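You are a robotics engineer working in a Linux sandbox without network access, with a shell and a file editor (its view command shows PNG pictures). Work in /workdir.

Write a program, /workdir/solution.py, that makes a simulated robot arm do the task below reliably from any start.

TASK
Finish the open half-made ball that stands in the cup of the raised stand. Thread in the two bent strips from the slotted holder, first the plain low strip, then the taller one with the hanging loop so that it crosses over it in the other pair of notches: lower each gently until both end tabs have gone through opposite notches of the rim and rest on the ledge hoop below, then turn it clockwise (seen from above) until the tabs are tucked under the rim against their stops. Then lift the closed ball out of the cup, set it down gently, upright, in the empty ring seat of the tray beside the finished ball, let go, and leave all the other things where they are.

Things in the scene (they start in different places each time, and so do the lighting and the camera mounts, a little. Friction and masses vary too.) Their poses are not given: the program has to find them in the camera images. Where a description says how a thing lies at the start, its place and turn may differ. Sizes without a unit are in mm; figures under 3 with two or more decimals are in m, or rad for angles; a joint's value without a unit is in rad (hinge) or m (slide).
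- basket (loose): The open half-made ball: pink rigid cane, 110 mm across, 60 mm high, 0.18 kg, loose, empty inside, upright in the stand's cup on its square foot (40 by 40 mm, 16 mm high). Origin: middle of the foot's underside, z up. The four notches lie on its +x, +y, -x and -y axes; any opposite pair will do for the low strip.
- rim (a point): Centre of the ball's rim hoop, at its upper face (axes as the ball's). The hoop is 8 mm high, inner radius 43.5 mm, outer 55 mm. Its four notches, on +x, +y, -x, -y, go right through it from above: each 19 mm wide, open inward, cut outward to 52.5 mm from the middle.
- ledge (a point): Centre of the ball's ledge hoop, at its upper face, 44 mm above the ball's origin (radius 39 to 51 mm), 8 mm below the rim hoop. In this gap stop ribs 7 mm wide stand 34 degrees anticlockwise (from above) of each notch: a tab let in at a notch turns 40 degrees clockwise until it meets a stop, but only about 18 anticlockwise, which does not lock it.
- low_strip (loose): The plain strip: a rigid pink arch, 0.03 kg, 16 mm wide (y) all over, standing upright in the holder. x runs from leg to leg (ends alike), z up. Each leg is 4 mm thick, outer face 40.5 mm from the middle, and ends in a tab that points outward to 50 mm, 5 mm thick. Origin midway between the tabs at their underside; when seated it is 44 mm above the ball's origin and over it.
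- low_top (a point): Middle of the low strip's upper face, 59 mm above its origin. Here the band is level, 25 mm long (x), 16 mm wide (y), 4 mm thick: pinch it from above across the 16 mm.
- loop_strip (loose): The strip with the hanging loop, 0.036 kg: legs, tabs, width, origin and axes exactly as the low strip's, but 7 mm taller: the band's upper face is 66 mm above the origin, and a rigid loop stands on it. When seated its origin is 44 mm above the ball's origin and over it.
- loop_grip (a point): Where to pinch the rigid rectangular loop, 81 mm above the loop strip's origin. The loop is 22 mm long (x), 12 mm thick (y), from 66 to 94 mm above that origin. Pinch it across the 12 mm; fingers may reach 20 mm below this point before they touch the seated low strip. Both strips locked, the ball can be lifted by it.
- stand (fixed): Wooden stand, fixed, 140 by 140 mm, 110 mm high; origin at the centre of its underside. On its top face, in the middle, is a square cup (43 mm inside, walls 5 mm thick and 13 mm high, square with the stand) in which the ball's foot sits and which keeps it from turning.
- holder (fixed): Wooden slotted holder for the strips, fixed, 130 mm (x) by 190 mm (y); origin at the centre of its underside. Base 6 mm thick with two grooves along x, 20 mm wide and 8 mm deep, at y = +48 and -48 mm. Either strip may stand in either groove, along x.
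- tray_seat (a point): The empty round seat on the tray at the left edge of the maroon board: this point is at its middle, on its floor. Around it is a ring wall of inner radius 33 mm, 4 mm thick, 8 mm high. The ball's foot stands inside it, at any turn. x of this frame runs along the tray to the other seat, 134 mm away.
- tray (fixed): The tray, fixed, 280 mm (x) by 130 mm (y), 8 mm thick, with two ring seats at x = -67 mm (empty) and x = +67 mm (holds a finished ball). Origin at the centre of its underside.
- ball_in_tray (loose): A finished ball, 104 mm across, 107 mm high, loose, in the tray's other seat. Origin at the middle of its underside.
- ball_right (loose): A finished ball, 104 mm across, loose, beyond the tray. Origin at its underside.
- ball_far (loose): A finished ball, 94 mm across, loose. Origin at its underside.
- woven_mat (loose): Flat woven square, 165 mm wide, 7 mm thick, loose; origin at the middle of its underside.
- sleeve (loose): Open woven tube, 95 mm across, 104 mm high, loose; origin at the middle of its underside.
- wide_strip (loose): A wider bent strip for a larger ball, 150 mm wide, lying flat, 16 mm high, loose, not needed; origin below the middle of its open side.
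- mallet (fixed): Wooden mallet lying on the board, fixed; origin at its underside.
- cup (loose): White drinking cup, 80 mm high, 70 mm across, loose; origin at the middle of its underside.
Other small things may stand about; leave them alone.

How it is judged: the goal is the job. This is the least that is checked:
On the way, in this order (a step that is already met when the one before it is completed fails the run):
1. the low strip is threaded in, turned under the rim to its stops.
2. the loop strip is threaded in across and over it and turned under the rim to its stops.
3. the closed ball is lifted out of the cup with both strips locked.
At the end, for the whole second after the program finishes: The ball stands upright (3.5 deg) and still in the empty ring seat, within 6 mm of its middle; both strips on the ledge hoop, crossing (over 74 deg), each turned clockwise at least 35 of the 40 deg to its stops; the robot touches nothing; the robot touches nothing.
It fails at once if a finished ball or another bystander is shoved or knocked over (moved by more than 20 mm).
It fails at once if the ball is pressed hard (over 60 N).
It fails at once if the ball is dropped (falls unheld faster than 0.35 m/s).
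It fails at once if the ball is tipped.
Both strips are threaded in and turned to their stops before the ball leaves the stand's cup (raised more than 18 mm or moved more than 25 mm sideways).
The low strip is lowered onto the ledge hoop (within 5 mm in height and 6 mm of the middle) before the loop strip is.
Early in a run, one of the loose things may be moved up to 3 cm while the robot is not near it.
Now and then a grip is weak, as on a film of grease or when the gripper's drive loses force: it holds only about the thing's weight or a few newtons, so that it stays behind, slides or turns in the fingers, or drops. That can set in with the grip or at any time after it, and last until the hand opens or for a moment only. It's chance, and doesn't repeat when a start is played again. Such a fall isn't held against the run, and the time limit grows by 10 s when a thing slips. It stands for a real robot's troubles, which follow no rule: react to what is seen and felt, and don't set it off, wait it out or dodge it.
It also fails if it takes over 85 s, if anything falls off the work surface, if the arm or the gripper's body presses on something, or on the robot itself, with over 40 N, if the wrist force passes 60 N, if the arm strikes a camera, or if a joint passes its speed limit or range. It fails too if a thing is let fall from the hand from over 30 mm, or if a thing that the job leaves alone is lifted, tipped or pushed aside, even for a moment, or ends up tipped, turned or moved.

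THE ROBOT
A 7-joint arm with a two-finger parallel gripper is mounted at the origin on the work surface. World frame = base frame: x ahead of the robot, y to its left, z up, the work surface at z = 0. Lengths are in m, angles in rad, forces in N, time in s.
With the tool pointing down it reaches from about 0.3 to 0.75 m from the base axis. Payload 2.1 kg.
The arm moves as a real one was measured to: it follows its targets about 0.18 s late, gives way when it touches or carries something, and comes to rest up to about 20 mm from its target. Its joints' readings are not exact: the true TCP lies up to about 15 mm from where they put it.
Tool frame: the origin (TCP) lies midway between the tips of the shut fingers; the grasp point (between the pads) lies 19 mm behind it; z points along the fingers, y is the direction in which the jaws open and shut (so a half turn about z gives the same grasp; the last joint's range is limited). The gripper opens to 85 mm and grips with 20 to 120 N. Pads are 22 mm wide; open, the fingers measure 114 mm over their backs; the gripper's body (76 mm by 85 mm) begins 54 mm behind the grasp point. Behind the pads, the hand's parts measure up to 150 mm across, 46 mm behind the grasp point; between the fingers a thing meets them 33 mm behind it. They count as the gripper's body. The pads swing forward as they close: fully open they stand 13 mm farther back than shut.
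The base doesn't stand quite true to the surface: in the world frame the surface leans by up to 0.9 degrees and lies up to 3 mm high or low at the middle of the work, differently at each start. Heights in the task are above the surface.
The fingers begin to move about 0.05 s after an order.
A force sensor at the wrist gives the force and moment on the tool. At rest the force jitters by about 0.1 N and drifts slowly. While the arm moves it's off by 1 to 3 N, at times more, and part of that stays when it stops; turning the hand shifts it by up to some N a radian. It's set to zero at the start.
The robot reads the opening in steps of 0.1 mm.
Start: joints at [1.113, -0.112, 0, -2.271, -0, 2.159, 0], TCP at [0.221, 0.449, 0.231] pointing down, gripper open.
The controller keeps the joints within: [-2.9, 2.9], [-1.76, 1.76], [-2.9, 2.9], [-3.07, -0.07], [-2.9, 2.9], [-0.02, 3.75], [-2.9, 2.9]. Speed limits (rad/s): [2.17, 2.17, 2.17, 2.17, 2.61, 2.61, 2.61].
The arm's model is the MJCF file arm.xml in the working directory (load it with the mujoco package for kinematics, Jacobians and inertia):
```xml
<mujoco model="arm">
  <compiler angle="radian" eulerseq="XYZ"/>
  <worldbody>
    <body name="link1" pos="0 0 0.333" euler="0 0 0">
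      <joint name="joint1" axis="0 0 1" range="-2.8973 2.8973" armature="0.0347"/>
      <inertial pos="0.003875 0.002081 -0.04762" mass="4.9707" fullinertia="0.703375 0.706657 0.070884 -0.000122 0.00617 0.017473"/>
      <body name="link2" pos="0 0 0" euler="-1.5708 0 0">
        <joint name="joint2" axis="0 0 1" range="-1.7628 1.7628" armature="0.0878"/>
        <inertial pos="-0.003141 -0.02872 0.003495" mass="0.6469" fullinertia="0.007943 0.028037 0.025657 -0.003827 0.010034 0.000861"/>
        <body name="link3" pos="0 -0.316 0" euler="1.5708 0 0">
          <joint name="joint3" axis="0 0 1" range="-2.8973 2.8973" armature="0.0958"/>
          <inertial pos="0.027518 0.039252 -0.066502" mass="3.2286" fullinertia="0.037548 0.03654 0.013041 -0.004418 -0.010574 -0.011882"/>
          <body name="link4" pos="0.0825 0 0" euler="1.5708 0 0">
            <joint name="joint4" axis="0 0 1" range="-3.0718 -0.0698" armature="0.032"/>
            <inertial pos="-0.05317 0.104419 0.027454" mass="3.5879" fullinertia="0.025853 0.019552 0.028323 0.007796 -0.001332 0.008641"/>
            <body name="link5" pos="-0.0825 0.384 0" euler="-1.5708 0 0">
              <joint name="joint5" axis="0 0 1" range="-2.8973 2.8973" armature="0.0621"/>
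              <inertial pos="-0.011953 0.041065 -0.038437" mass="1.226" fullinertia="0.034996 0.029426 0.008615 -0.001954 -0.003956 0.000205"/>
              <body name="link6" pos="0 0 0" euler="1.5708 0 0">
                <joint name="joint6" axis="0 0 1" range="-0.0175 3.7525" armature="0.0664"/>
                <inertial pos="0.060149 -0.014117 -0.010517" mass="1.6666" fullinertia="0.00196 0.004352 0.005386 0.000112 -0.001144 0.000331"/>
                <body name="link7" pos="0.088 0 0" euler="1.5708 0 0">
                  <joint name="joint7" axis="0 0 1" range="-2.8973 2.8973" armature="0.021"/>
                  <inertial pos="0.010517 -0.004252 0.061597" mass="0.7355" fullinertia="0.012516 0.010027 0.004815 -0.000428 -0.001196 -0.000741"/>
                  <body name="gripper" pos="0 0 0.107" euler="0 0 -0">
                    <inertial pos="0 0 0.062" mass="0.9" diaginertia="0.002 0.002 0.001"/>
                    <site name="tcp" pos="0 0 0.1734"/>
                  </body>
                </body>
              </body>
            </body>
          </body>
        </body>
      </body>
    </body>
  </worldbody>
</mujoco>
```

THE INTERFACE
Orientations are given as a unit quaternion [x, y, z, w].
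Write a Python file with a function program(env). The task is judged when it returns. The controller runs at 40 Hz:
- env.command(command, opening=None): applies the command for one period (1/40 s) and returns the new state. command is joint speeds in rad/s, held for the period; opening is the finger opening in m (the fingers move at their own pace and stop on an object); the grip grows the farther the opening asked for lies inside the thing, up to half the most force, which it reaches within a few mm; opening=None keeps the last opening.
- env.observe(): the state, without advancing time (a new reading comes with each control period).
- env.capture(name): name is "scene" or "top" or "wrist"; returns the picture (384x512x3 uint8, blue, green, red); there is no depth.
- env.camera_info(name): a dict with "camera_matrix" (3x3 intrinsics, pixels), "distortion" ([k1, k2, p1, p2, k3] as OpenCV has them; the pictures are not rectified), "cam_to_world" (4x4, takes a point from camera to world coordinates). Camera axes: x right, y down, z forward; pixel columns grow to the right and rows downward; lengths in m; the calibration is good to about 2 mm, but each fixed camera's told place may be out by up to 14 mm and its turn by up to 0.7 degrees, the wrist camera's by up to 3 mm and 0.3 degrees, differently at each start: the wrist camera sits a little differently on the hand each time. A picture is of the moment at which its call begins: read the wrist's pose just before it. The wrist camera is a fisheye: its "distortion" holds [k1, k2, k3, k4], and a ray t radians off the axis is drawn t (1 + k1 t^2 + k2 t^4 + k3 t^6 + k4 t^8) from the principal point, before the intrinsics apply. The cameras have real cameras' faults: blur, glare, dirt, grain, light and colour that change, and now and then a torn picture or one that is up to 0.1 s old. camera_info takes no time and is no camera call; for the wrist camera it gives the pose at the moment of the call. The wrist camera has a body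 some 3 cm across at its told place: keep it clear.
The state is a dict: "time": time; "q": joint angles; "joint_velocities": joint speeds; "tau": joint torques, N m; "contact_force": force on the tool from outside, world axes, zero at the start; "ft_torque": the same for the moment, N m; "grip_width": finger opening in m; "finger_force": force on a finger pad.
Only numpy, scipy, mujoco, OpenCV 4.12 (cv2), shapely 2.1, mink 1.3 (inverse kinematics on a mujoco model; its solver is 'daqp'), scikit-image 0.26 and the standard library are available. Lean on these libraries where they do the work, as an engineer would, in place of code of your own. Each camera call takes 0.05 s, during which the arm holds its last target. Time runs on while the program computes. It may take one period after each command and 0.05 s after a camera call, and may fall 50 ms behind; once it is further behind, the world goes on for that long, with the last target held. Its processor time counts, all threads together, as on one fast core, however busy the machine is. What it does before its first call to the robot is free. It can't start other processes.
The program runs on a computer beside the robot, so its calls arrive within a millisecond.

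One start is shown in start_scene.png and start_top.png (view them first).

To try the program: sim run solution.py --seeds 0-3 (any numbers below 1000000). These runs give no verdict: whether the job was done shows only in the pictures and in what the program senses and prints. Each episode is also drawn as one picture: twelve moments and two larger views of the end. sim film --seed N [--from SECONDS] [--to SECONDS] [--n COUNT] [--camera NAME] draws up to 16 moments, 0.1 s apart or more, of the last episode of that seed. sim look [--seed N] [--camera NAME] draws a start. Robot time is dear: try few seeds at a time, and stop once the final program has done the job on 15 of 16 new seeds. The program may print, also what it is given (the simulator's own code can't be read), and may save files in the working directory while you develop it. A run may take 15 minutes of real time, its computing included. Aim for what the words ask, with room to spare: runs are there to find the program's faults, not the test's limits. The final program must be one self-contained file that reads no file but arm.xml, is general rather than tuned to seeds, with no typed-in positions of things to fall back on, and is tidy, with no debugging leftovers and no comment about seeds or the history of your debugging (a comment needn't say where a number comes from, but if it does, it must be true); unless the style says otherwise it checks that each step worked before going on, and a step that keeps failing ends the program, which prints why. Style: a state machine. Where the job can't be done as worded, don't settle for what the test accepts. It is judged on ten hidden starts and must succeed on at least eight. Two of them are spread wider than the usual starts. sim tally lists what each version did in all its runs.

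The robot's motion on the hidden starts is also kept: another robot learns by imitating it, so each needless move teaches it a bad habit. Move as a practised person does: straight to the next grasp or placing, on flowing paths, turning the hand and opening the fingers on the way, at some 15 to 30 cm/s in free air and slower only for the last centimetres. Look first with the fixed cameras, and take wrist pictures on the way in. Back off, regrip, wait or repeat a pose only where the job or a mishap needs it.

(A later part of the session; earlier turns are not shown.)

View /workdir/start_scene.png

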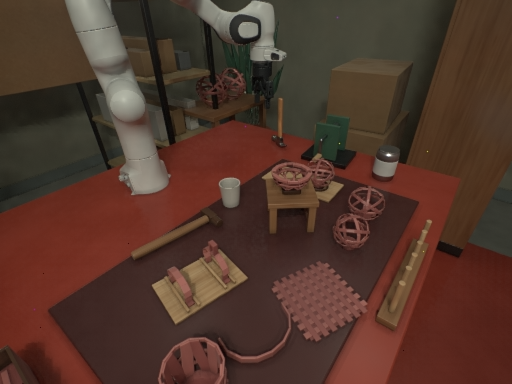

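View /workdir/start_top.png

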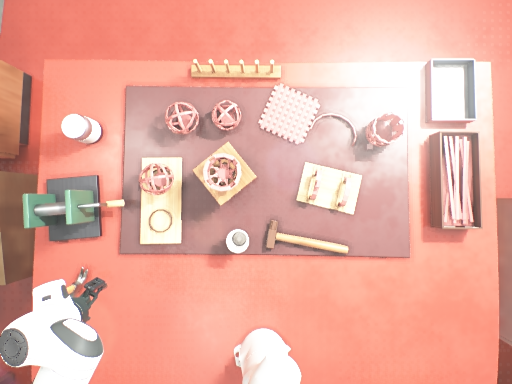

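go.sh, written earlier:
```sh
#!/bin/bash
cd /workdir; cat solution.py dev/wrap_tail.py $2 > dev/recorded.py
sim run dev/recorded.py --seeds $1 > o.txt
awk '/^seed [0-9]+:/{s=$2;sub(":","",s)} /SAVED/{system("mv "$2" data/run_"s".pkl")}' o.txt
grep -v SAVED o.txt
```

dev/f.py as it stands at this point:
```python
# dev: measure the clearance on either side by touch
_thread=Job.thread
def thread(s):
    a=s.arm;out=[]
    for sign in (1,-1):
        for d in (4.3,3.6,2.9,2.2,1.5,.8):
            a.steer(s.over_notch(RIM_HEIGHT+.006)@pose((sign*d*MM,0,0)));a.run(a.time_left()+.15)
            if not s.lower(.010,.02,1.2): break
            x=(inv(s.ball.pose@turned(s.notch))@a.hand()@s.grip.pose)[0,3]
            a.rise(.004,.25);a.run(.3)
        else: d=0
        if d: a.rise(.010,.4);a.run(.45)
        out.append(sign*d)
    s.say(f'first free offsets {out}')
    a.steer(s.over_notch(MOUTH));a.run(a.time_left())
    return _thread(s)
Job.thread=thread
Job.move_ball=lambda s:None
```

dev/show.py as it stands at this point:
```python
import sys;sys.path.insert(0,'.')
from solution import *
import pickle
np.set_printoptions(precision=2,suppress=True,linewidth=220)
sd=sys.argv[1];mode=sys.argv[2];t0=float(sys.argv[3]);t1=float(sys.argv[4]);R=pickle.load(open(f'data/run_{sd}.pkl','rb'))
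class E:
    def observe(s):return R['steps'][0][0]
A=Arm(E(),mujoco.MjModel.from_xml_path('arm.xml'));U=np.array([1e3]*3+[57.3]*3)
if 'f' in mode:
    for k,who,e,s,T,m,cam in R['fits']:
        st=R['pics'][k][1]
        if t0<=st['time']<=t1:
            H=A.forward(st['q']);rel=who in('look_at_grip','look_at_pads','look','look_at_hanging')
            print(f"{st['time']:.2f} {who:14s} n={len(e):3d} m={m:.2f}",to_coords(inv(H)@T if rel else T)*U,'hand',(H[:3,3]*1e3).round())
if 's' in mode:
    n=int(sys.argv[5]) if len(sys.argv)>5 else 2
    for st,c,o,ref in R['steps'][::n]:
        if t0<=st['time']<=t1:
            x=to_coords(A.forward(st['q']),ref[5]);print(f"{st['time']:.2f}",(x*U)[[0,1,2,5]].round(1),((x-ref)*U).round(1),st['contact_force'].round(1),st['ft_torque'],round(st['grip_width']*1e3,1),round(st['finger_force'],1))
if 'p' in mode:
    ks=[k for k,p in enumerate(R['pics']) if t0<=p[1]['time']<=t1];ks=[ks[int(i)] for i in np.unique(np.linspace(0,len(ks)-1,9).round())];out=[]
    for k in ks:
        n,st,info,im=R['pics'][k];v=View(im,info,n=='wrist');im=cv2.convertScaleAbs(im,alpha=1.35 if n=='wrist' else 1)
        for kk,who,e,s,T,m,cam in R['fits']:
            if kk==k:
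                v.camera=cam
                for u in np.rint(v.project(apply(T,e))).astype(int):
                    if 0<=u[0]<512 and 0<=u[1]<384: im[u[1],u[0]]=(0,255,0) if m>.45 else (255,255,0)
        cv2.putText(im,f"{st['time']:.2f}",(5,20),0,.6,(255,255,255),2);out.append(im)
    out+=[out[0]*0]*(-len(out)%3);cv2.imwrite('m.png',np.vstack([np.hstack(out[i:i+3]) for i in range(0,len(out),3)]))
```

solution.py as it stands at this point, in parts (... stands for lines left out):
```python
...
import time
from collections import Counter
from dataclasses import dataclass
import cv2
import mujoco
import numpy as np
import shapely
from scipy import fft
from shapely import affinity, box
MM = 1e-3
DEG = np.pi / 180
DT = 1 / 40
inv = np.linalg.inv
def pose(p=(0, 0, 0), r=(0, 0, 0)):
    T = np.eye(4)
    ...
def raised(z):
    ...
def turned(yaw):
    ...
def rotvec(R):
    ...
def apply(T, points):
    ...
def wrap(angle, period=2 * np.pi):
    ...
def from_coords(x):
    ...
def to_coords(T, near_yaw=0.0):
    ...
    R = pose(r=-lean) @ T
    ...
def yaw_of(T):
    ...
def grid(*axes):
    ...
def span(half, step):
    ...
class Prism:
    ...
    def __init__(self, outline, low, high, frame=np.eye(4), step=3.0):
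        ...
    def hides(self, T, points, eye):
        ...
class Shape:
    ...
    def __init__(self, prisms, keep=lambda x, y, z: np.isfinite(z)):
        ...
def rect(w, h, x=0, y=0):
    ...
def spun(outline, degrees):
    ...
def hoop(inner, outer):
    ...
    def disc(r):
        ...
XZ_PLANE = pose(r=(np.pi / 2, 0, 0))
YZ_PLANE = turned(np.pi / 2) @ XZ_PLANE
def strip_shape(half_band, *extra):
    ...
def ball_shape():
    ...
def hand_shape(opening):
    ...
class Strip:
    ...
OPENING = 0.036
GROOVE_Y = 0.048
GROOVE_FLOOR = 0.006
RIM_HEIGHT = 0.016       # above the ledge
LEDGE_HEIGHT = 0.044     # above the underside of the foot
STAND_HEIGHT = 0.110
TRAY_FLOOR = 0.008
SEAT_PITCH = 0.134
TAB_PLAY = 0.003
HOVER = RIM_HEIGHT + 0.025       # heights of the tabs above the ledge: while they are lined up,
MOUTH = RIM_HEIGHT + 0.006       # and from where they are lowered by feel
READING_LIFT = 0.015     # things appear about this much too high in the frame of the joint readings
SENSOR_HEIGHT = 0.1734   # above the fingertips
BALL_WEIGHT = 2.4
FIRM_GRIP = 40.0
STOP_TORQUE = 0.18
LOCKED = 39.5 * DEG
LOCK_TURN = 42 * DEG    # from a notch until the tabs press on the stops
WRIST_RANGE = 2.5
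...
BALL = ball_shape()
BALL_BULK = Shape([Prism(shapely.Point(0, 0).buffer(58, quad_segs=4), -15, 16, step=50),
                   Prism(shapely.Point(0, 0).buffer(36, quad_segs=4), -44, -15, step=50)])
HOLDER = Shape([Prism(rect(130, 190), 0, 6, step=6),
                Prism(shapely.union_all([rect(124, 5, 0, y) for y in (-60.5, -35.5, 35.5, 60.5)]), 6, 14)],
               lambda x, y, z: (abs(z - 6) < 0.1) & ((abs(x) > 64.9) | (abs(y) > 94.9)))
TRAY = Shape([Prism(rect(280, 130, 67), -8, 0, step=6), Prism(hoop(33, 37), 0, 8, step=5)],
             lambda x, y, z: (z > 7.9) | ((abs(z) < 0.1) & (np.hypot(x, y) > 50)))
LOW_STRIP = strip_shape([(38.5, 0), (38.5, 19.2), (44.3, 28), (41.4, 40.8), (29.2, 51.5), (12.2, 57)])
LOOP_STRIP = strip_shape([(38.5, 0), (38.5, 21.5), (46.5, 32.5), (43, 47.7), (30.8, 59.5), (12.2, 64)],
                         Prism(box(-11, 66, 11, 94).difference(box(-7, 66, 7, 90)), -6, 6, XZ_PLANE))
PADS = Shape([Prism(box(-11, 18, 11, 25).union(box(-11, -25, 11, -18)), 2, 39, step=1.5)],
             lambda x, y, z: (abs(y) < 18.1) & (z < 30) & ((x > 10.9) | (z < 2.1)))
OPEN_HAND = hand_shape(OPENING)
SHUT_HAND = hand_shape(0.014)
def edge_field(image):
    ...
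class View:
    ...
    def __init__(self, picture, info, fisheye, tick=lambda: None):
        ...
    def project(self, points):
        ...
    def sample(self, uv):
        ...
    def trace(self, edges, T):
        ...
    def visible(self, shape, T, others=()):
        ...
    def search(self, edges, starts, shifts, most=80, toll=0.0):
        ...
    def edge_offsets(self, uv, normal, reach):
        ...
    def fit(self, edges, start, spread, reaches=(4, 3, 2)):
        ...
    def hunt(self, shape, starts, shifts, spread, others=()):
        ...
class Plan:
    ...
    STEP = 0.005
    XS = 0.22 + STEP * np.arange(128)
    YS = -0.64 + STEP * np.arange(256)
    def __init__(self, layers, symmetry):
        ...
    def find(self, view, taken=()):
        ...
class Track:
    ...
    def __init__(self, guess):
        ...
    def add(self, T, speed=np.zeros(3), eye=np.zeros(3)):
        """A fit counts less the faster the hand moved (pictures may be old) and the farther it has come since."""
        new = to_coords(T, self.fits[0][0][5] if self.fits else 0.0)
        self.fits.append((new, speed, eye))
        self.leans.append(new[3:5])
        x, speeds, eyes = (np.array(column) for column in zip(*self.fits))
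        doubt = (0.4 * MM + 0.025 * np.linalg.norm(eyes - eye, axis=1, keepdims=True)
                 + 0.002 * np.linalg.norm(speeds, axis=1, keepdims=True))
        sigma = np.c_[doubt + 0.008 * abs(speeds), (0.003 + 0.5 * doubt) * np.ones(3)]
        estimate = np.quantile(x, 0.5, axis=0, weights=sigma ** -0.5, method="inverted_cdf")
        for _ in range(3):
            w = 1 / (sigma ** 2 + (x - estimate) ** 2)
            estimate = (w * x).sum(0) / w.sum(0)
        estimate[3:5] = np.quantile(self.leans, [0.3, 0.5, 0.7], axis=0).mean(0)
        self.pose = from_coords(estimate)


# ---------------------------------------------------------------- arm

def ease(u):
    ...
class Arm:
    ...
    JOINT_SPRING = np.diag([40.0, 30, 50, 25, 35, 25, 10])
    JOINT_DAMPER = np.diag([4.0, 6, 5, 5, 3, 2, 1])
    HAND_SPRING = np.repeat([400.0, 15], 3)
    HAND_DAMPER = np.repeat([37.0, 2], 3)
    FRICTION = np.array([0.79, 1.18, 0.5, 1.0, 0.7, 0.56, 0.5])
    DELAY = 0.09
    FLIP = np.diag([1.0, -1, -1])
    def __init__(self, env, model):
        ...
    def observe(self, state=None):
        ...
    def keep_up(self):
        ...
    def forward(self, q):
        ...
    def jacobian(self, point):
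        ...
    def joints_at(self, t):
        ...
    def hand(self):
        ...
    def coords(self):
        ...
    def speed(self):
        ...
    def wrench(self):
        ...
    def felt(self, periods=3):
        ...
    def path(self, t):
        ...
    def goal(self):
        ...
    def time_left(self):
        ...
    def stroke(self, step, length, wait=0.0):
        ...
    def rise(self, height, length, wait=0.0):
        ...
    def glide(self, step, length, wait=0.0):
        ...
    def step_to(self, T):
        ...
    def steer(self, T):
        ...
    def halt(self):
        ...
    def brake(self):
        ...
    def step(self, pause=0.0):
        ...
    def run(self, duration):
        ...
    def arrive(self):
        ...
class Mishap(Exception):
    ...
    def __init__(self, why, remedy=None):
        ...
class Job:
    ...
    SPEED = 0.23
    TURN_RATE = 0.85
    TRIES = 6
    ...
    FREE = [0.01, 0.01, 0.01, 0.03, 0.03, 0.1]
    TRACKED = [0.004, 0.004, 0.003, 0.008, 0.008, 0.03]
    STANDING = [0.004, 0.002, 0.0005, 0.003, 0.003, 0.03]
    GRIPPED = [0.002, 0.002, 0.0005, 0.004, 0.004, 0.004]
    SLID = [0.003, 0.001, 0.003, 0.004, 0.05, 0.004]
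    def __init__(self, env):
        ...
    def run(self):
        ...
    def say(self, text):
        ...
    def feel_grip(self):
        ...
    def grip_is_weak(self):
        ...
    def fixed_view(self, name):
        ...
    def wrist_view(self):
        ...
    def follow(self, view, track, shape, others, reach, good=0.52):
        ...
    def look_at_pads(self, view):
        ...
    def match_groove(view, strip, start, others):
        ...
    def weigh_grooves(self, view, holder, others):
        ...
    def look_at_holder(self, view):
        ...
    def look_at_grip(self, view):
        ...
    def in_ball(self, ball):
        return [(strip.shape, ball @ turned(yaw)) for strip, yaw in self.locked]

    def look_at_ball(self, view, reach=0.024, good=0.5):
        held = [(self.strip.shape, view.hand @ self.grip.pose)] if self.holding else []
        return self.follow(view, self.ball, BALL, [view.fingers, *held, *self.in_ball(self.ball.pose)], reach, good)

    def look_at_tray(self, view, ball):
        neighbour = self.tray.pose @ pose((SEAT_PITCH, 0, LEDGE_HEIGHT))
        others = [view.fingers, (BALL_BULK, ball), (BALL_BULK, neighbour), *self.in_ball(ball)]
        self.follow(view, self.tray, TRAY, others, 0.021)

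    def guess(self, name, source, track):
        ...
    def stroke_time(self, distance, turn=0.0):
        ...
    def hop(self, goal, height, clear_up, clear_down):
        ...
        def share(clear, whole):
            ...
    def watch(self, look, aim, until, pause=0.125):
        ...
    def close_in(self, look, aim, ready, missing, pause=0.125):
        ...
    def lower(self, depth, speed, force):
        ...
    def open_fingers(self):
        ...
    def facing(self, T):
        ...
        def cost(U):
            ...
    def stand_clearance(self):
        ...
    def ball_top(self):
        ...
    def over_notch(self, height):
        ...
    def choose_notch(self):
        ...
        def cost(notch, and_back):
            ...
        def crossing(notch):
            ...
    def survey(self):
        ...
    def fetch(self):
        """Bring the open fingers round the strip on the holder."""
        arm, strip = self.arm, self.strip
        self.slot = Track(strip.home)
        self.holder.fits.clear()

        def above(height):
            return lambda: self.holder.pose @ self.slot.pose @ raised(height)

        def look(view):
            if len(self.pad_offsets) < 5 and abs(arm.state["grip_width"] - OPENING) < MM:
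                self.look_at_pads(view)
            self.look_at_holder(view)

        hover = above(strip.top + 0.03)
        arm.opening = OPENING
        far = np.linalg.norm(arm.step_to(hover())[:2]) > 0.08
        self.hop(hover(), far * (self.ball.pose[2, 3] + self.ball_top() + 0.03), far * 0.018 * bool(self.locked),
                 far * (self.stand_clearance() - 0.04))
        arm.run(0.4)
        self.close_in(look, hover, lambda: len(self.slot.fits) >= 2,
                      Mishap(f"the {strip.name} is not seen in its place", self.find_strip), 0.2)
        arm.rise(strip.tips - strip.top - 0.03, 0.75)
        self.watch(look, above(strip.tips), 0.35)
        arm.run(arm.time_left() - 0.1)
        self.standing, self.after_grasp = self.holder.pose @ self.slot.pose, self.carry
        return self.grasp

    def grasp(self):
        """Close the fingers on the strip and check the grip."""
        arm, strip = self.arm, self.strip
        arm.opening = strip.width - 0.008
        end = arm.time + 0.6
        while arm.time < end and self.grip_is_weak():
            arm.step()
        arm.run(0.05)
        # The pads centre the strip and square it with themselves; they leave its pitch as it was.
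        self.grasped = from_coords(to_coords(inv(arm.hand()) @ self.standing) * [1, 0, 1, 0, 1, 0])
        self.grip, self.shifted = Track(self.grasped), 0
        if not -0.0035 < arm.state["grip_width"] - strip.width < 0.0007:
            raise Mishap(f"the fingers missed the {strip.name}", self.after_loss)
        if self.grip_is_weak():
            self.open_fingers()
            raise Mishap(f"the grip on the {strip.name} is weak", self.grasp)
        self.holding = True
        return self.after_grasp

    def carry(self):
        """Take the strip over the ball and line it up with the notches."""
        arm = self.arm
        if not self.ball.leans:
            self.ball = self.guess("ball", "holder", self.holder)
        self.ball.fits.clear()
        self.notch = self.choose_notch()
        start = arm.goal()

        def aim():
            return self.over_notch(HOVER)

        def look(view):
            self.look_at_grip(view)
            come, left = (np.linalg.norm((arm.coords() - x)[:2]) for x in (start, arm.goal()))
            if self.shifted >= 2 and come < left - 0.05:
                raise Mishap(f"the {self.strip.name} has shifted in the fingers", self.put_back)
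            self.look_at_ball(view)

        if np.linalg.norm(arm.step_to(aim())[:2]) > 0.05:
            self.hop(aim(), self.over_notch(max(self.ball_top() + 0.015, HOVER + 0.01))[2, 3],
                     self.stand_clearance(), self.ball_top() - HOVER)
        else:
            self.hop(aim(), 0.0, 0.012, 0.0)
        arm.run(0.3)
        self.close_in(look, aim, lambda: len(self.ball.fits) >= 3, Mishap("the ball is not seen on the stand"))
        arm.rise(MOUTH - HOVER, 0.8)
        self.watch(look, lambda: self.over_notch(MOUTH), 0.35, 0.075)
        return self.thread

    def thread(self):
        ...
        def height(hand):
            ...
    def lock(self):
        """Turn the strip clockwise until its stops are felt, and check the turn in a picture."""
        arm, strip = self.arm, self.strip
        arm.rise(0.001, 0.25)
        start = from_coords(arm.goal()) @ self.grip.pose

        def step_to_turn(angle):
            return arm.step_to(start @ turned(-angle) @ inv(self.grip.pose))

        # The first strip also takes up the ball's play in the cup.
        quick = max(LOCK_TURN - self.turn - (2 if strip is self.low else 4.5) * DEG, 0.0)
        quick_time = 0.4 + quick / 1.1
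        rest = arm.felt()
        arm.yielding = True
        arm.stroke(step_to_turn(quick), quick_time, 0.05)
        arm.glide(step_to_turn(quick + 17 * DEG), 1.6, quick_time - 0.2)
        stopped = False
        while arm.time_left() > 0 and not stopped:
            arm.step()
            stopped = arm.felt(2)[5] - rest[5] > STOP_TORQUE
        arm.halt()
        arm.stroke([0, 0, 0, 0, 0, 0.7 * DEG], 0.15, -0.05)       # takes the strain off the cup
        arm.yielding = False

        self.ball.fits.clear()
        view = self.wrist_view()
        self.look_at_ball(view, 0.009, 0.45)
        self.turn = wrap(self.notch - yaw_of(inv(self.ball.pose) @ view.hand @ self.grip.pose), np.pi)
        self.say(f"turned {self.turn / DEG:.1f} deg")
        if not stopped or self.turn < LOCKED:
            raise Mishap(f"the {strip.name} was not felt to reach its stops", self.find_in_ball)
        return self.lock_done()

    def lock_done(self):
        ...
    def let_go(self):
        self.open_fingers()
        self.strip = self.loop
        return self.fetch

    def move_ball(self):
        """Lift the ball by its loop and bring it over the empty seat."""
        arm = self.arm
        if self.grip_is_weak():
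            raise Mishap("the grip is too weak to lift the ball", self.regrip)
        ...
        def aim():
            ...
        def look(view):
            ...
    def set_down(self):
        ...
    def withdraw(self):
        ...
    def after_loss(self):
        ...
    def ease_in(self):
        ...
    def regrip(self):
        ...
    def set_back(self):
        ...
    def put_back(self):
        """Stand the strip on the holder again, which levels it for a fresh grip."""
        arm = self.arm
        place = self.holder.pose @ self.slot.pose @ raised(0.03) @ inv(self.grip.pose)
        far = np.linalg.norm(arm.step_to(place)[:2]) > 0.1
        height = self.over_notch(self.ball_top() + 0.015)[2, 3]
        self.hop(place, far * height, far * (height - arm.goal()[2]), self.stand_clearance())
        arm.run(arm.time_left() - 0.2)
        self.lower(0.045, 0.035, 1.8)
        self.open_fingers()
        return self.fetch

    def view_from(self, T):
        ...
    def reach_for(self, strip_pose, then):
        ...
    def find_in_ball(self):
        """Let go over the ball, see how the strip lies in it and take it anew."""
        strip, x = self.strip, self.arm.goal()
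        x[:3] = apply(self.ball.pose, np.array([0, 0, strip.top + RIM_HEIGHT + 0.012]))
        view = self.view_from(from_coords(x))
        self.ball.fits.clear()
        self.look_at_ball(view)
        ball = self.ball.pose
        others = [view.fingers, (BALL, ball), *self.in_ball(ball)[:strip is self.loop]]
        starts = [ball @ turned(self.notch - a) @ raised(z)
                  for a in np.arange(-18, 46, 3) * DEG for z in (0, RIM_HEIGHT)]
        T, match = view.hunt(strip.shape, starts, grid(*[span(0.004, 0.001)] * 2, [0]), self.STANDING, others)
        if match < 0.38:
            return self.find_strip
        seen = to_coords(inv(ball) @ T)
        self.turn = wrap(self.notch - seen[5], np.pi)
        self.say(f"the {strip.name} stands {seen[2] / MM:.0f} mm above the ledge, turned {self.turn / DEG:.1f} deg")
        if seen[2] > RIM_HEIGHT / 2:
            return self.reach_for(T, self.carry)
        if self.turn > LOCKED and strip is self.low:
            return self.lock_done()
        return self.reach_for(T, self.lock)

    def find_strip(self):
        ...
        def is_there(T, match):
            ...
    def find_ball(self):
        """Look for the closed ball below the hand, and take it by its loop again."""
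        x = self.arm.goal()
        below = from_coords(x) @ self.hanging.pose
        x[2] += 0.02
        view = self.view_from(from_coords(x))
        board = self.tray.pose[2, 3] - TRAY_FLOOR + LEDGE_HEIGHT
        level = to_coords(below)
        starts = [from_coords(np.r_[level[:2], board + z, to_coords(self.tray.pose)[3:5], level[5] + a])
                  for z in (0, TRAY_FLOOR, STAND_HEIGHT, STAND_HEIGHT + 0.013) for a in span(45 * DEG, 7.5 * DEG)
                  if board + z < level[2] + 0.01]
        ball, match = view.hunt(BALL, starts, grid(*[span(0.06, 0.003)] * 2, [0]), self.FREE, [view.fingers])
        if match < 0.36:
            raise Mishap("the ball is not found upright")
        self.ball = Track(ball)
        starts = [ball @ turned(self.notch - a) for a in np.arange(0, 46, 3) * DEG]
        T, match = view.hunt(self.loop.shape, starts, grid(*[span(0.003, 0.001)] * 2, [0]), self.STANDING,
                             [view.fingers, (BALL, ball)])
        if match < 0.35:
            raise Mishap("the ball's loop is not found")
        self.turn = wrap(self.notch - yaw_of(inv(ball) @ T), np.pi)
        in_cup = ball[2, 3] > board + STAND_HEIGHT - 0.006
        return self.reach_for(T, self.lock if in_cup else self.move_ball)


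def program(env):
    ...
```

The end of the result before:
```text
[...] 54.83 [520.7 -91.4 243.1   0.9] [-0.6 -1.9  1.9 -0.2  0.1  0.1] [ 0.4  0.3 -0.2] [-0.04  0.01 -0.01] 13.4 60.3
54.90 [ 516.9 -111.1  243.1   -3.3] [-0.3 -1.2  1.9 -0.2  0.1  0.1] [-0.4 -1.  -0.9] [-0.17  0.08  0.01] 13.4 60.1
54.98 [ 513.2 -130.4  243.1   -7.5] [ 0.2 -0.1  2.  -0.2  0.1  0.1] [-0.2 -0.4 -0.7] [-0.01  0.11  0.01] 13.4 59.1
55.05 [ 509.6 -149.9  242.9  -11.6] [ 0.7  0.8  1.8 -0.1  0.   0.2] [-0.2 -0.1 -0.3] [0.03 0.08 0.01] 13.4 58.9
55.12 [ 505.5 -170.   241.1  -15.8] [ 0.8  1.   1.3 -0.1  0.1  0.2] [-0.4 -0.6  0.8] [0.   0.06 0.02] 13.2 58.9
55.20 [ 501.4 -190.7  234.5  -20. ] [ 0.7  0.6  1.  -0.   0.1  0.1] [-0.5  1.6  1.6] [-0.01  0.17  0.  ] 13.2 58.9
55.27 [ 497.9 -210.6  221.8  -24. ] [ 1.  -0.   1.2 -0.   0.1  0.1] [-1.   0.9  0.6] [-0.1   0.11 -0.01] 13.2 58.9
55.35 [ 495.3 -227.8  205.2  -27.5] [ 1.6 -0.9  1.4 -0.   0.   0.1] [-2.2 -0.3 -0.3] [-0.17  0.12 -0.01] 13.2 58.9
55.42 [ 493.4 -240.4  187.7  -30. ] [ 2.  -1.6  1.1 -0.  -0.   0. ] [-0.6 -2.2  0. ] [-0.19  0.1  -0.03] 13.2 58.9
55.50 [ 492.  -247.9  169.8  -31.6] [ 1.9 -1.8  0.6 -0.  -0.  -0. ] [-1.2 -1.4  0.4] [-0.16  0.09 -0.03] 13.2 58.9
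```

```bash
cd /workdir && cat > dev/edit.py <<'E'
s=open('solution.py').read()
def R(a,b):
    global s
    assert s.count(a)==1,(s.count(a),a)
    s=s.replace(a,b)
R('''        self.pose = from_coords(estimate)
''','''        self.pose = from_coords(estimate)

    def seen_near(self, point, radius):
        """Whether there are several fits, the last of them made within `radius` of `point`."""
        return len(self.fits) >= 2 and np.linalg.norm(self.fits[-1][2] - point) < radius
''')
R("lambda: len(self.slot.fits) >= 2,","lambda: self.slot.seen_near(arm.goal()[:3], 0.1),")
R('''        self.close_in(look, aim, lambda: len(self.ball.fits) >= 3, Mishap("the ball is not seen on the stand"))
''','''        self.close_in(look, aim, lambda: self.ball.seen_near(arm.goal()[:3], 0.07),
                      Mishap("the ball is not seen on the stand", self.put_back))
''')
R("height = self.over_notch(self.ball_top() + 0.015)[2, 3]","height = self.over_notch(self.ball_top() + 0.035)[2, 3]")
R('''    def look_at_tray(self''','''    def resting_poses(self, turn):
        """How a loose strip can rest in the ball: on the ledge, on the rim, or with one tab on each."""
        level = self.ball.pose @ turned(self.notch - turn)
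        astride = [level @ pose((0, 0, RIM_HEIGHT / 2), (0, side * RIM_HEIGHT / TAB_SPAN, 0)) for side in (1, -1)]
        return [level, level @ raised(RIM_HEIGHT), *astride]

    def match_in_ball(self, view, starts):
        """The best fit of the strip in work near any of the poses `starts`."""
        others = [view.fingers, (BALL, self.ball.pose), *self.in_ball(self.ball.pose)[:self.strip is self.loop]]
        return view.hunt(self.strip.shape, starts, grid(*[span(0.004, 0.001)] * 2, [0]), self.STANDING, others)

    def look_at_tray(self''')
R("TAB_PLAY = 0.003\n","TAB_SPAN = 0.100\nTAB_PLAY = 0.003\n")
R('''        self.open_fingers()
        self.standing = self.facing(self.ball.pose @ turned(self.notch - min(self.turn, LOCK_TURN - DEG)))
        self.after_grasp = self.move_ball if len(self.locked) == 2 else self.lock
        arm.steer(self.standing @ raised(self.strip.tips))
        arm.arrive()
''','''        self.open_fingers()
        seated, *unseated = self.resting_poses(min(self.turn, LOCK_TURN - DEG))
        self.standing = self.facing(seated)
        self.after_grasp = self.move_ball if len(self.locked) == 2 else self.lock
        arm.steer(self.standing @ raised(self.strip.tips))
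        view = self.wrist_view()
        if self.match_in_ball(view, unseated)[1] > self.match_in_ball(view, [seated])[1] + 0.05:
            raise Mishap(f"the {self.strip.name} does not rest on the ledge", self.find_in_ball)
        arm.arrive()
''')
R('''        ball = self.ball.pose
        others = [view.fingers, (BALL, ball), *self.in_ball(ball)[:strip is self.loop]]
        starts = [ball @ turned(self.notch - a) @ raised(z)
                  for a in np.arange(-18, 46, 3) * DEG for z in (0, RIM_HEIGHT)]
        T, match = view.hunt(strip.shape, starts, grid(*[span(0.004, 0.001)] * 2, [0]), self.STANDING, others)
        if match < 0.38:
            return self.find_strip
        seen = to_coords(inv(ball) @ T)
''','''        T, match = self.match_in_ball(view, [T for a in np.arange(-18, 46, 3) * DEG for T in self.resting_poses(a)])
        if match < 0.38:
            return self.find_strip
        seen = to_coords(inv(self.ball.pose) @ T)
''')
R('''        if seen[2] > RIM_HEIGHT / 2:
''','''        if abs(seen[2] - RIM_HEIGHT / 2) < RIM_HEIGHT / 4 and abs(self.turn) > 6 * DEG:
            raise Mishap(f"the {strip.name} has one tab over the rim and one under it")
        if seen[2] > RIM_HEIGHT / 4:
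''')
R('''        starts = [ball @ turned(self.notch - a) for a in np.arange(0, 46, 3) * DEG]
        T, match = view.hunt(self.loop.shape, starts, grid(*[span(0.003, 0.001)] * 2, [0]), self.STANDING,
                             [view.fingers, (BALL, ball)])
''','''        T, match = self.match_in_ball(view, [ball @ turned(self.notch - a) for a in np.arange(0, 46, 3) * DEG])
''')
R('''        self.look_at_ball(view, 0.009, 0.45)
''','''        self.look_at_ball(view, 0.009, 0.45)
        self.look_at_grip(view)
''')
R('''        if not stopped or self.turn < LOCKED:
            raise Mishap(f"the {strip.name} was not felt to reach its stops", self.find_in_ball)
''','''        if not stopped or self.turn < LOCKED or self.shifted:
            raise Mishap(f"the {strip.name} may not have reached its stops", self.find_in_ball)
''')
open('solution.py','w').write(s)
E
python dev/edit.py && awk 'length>120' solution.py; cat > dev/f.py <<'E'
# dev: measure the clearance on either side by touch
_thread=Job.thread
def thread(s):
    a=s.arm;out=[]
    for sign in (1,-1):
        hit=[]
        for d in (4.0,3.2,2.4,1.6,.8):
            a.steer(s.over_notch(RIM_HEIGHT+.006)@pose((sign*d*MM,0,0)));a.arrive()
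            t=s.lower(.009,.02,1.2);x=(inv(s.ball.pose@turned(s.notch))@a.hand()@s.grip.pose)[0,3];hit.append((round(x*1e3,1).item(),t))
            a.rise(.005 if t else .009,.3);a.arrive()
            if not t: break
        else: raise Mishap('probe')
        out.append(hit)
    s.say(f'free offsets {out}')
    a.steer(s.over_notch(MOUTH));a.run(a.time_left());Job.thread=_thread
    try: return _thread(s)
    finally: Job.thread=thread
Job.thread=thread
Job.move_ball=lambda s:None
E
dev/go.sh 11 dev/f.py >/dev/null; grep -E "^seed|free|mishap|turned" o.txt
```

```text
seed 11: ran (34.98 s, 0.16 s of it while the program computed)
     11.9 s  free offsets [[(5.6, False)], [(-3.7, True), (-2.7, False)]]
     15.3 s  turned 42.8 deg
     30.5 s  free offsets [[(4.6, True), (3.3, True), (2.2, True), (1.8, True), (0.7, False)], [(-4.1, False)]]
     33.7 s  turned 42.3 deg
seed 11 drawn, picture: /workdir/pics/film_64_11.png
```

```bash
cd /workdir && python dev/show.py 11 s 6.8 9.2 3 | cut -c1-120; cat > dev/an9.py <<'E'
import sys;sys.path.insert(0,'.')
from solution import *
import pickle
rows=[[],[]]
for sd in sys.argv[1:]:
    R=pickle.load(open(f'data/run_{sd}.pkl','rb'));ks=sorted({f[0] for f in R['fits'] if f[1]=='look_at_grip'});T_=lambda k:R['pics'][k][1]['time']
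    last=[k for k,p in zip(ks[1:],ks) if T_(k)-T_(p)<.4 and (k==ks[-1] or T_(ks[ks.index(k)+1])-T_(k)>.9)]
    for row,k in zip(rows,(last[0],last[-1])):
        n,st,info,im=R['pics'][k];v=View(im,info,True);F=[f for f in R['fits'] if f[0]==k];v.camera=F[0][6]
        c=v.project(apply(F[0][4],np.array([.045,0,.005]))).round().astype(int);o=c-[24,26];Z=7
        im=cv2.convertScaleAbs(cv2.resize(im[o[1]:o[1]+64,o[0]:o[0]+48],None,fx=Z,fy=Z,interpolation=cv2.INTER_CUBIC),alpha=1.2)
        for f,col in((F[0],(0,255,0)),(F[-1],(255,0,0))):
            for u in np.rint((v.project(apply(f[4],f[2]))-o+.5)*Z-.5).astype(int): cv2.circle(im,(int(u[0]),int(u[1])),2,col,-1)
        cv2.putText(im,sd,(2,15),0,.5,(0,0,0),2);row.append(im)
cv2.imwrite('m.png',np.vstack([np.hstack(r) for r in rows]))
E
python dev/an9.py 11 21 24 26 27
```

View /workdir/m.png

```text
6.86 [544.9  20.7 243.4  23.5] [ 0.6 -0.5  0.6 -0.  -0.  -0.1] [-0.1  0.2 -0.3] [-0.03  0.05 -0.01] 14.0 58.4
6.98 [544.8  21.8 238.7  23.7] [ 0.4  0.1  0.5 -0.  -0.  -0.1] [ 0.4 -0.1  0. ] [-0.    0.06  0.01] 14.0 58.4
7.06 [544.7  21.9 235.8  23.7] [ 0.3  0.1  0.3 -0.  -0.  -0.1] [-0.3  0.1 -0.3] [-0.01  0.06 -0.  ] 14.0 58.4
7.13 [544.6  21.9 233.4  23.8] [ 0.3  0.   0.2 -0.  -0.  -0. ] [-0.5  0.  -0.4] [-0.    0.08  0.01] 14.0 58.4
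7.21 [545.   21.9 232.   23.8] [ 0.3 -0.1  0.1 -0.  -0.  -0. ] [-0.7 -0.3 -0.3] [-0.04  0.13  0.01] 14.0 58.4
7.28 [545.8  22.1 231.5  23.8] [ 0.1 -0.4 -0.1 -0.  -0.  -0. ] [-0.   0.2 -0.1] [-0.02  0.08 -0.01] 14.0 58.4
7.36 [546.6  22.4 231.4  23.9] [-0.2 -0.6 -0.2 -0.  -0.  -0. ] [-0.2  0.1 -0.5] [-0.02  0.09 -0.01] 14.0 58.4
7.43 [547.4  22.7 231.5  23.9] [-0.3 -0.7 -0.2 -0.  -0.   0. ] [-0.2 -0.2 -0.3] [-0.01  0.06 -0.02] 14.0 58.4
7.51 [547.7  23.  231.6  23.9] [-0.2 -0.5 -0.1 -0.  -0.   0. ] [-0.2 -0.1  0. ] [-0.01  0.07  0.01] 14.0 58.4
7.58 [547.7  23.1 231.6  23.9] [-0.2 -0.5 -0.1 -0.  -0.   0.1] [-0.3 -0.2 -0.3] [-0.02  0.07  0.01] 14.0 58.4
7.66 [547.7  23.1 231.6  23.9] [-0.2 -0.5 -0.1 -0.  -0.   0.1] [-0.3 -0.2  0.1] [-0.02  0.09  0.01] 14.0 58.4
7.73 [547.7  23.1 231.2  23.9] [-0.3 -0.5 -0.1 -0.  -0.   0.1] [-0.  -0.1 -0.1] [-0.01  0.08 -0.01] 14.0 58.4
7.81 [547.5  23.1 230.3  23.9] [-0.4 -0.5  0.1 -0.   0.1  0.1] [ 0.2 -0.3  0. ] [-0.01  0.08 -0.01] 14.0 58.4
7.88 [547.8  23.1 229.   23.9] [-0.2 -0.5  0.3 -0.   0.1  0.1] [-0.3 -0.  -0.1] [-0.02  0.08  0.01] 14.0 58.4
7.96 [548.4  23.1 227.6  23.9] [ 0.4 -0.5  0.4 -0.   0.   0. ] [-0.4  0.3 -0.4] [-0.    0.04  0.01] 14.0 58.4
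8.03 [548.9  23.1 226.3  23.9] [ 0.9 -0.4  0.6 -0.  -0.   0. ] [-0.6  0.2  0.9] [0.12 0.05 0.01] 14.0 58.6
8.11 [549.5  23.1 225.6  23.9] [ 1.4 -0.4  1.3 -0.  -0.1  0. ] [0.1 0.7 1.4] [0.22 0.01 0.02] 14.0 58.6
8.18 [549.7  23.2 225.2  23.9] [ 1.6 -0.3  2.1 -0.  -0.2  0. ] [0.1 0.5 1.5] [ 0.21 -0.01  0.02] 14.0 58.6
8.26 [549.7  23.3 225.   23.9] [ 1.6 -0.2  2.3 -0.  -0.2  0. ] [0.1 0.3 1.7] [ 0.2  -0.05  0.02] 14.0 58.6
8.33 [549.6  23.3 224.7  23.9] [ 1.5 -0.2  2.  -0.  -0.2  0.1] [0.4 0.2 1.9] [ 0.19 -0.13  0.02] 14.0 58.6
8.41 [549.4  23.3 224.6  23.9] [ 1.3 -0.2  1.9 -0.  -0.2  0.1] [0.6 0.2 1.9] [ 0.2  -0.23  0.02] 14.0 58.6
8.48 [549.4  23.4 225.6  23.9] [ 1.3 -0.2  1.4 -0.  -0.3  0.1] [0.3 0.3 0.6] [0.07 0.01 0.01] 14.0 58.5
8.56 [548.   23.2 227.2  23.9] [-0.  -0.4 -0.5 -0.  -0.1  0. ] [-0.  -0.4  0.1] [-0.01  0.01  0.02] 14.0 58.4
8.63 [546.4  23.  228.1  23.9] [-1.6 -0.6 -2.7 -0.   0.2  0. ] [-0.6 -0.1  0.3] [-0.04  0.11  0.01] 14.0 58.5
8.71 [545.9  23.1 228.1  23.9] [-2.1 -0.5 -3.6 -0.   0.3  0. ] [-0.5 -0.  -0.7] [-0.03  0.08 -0.  ] 14.0 58.4
8.78 [546.2  23.2 228.7  23.9] [-1.8 -0.4 -3.  -0.   0.2  0. ] [-0.4  0.1 -0.1] [ 0.    0.07 -0.  ] 14.0 58.4
8.86 [546.8  23.2 229.8  23.9] [-1.1 -0.3 -1.9 -0.   0.1  0. ] [ 0.1 -0.2  0.2] [0.   0.06 0.01] 14.0 58.5
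8.93 [547.3  23.2 230.8  23.9] [-0.7 -0.3 -0.8 -0.   0.1  0. ] [-0.1 -0.3  0.4] [-0.01  0.08 -0.01] 14.0 58.5
9.01 [547.5  23.2 231.2  23.9] [-0.4 -0.3 -0.5 -0.   0.   0. ] [-0.5 -0.3 -0.3] [0.01 0.1  0.01] 14.0 58.4
9.08 [547.1  23.2 231.3  23.9] [-0.4 -0.1 -0.4 -0.   0.   0. ] [ 0.1 -0.2 -0.3] [-0.01  0.03 -0.01] 14.0 58.4
9.16 [545.7  23.1 231.4  23.9] [-0.2  0.5 -0.2 -0.   0.1  0. ] [ 0.  -0.5 -0.2] [-0.01  0.06 -0.  ] 14.0 58.4
```

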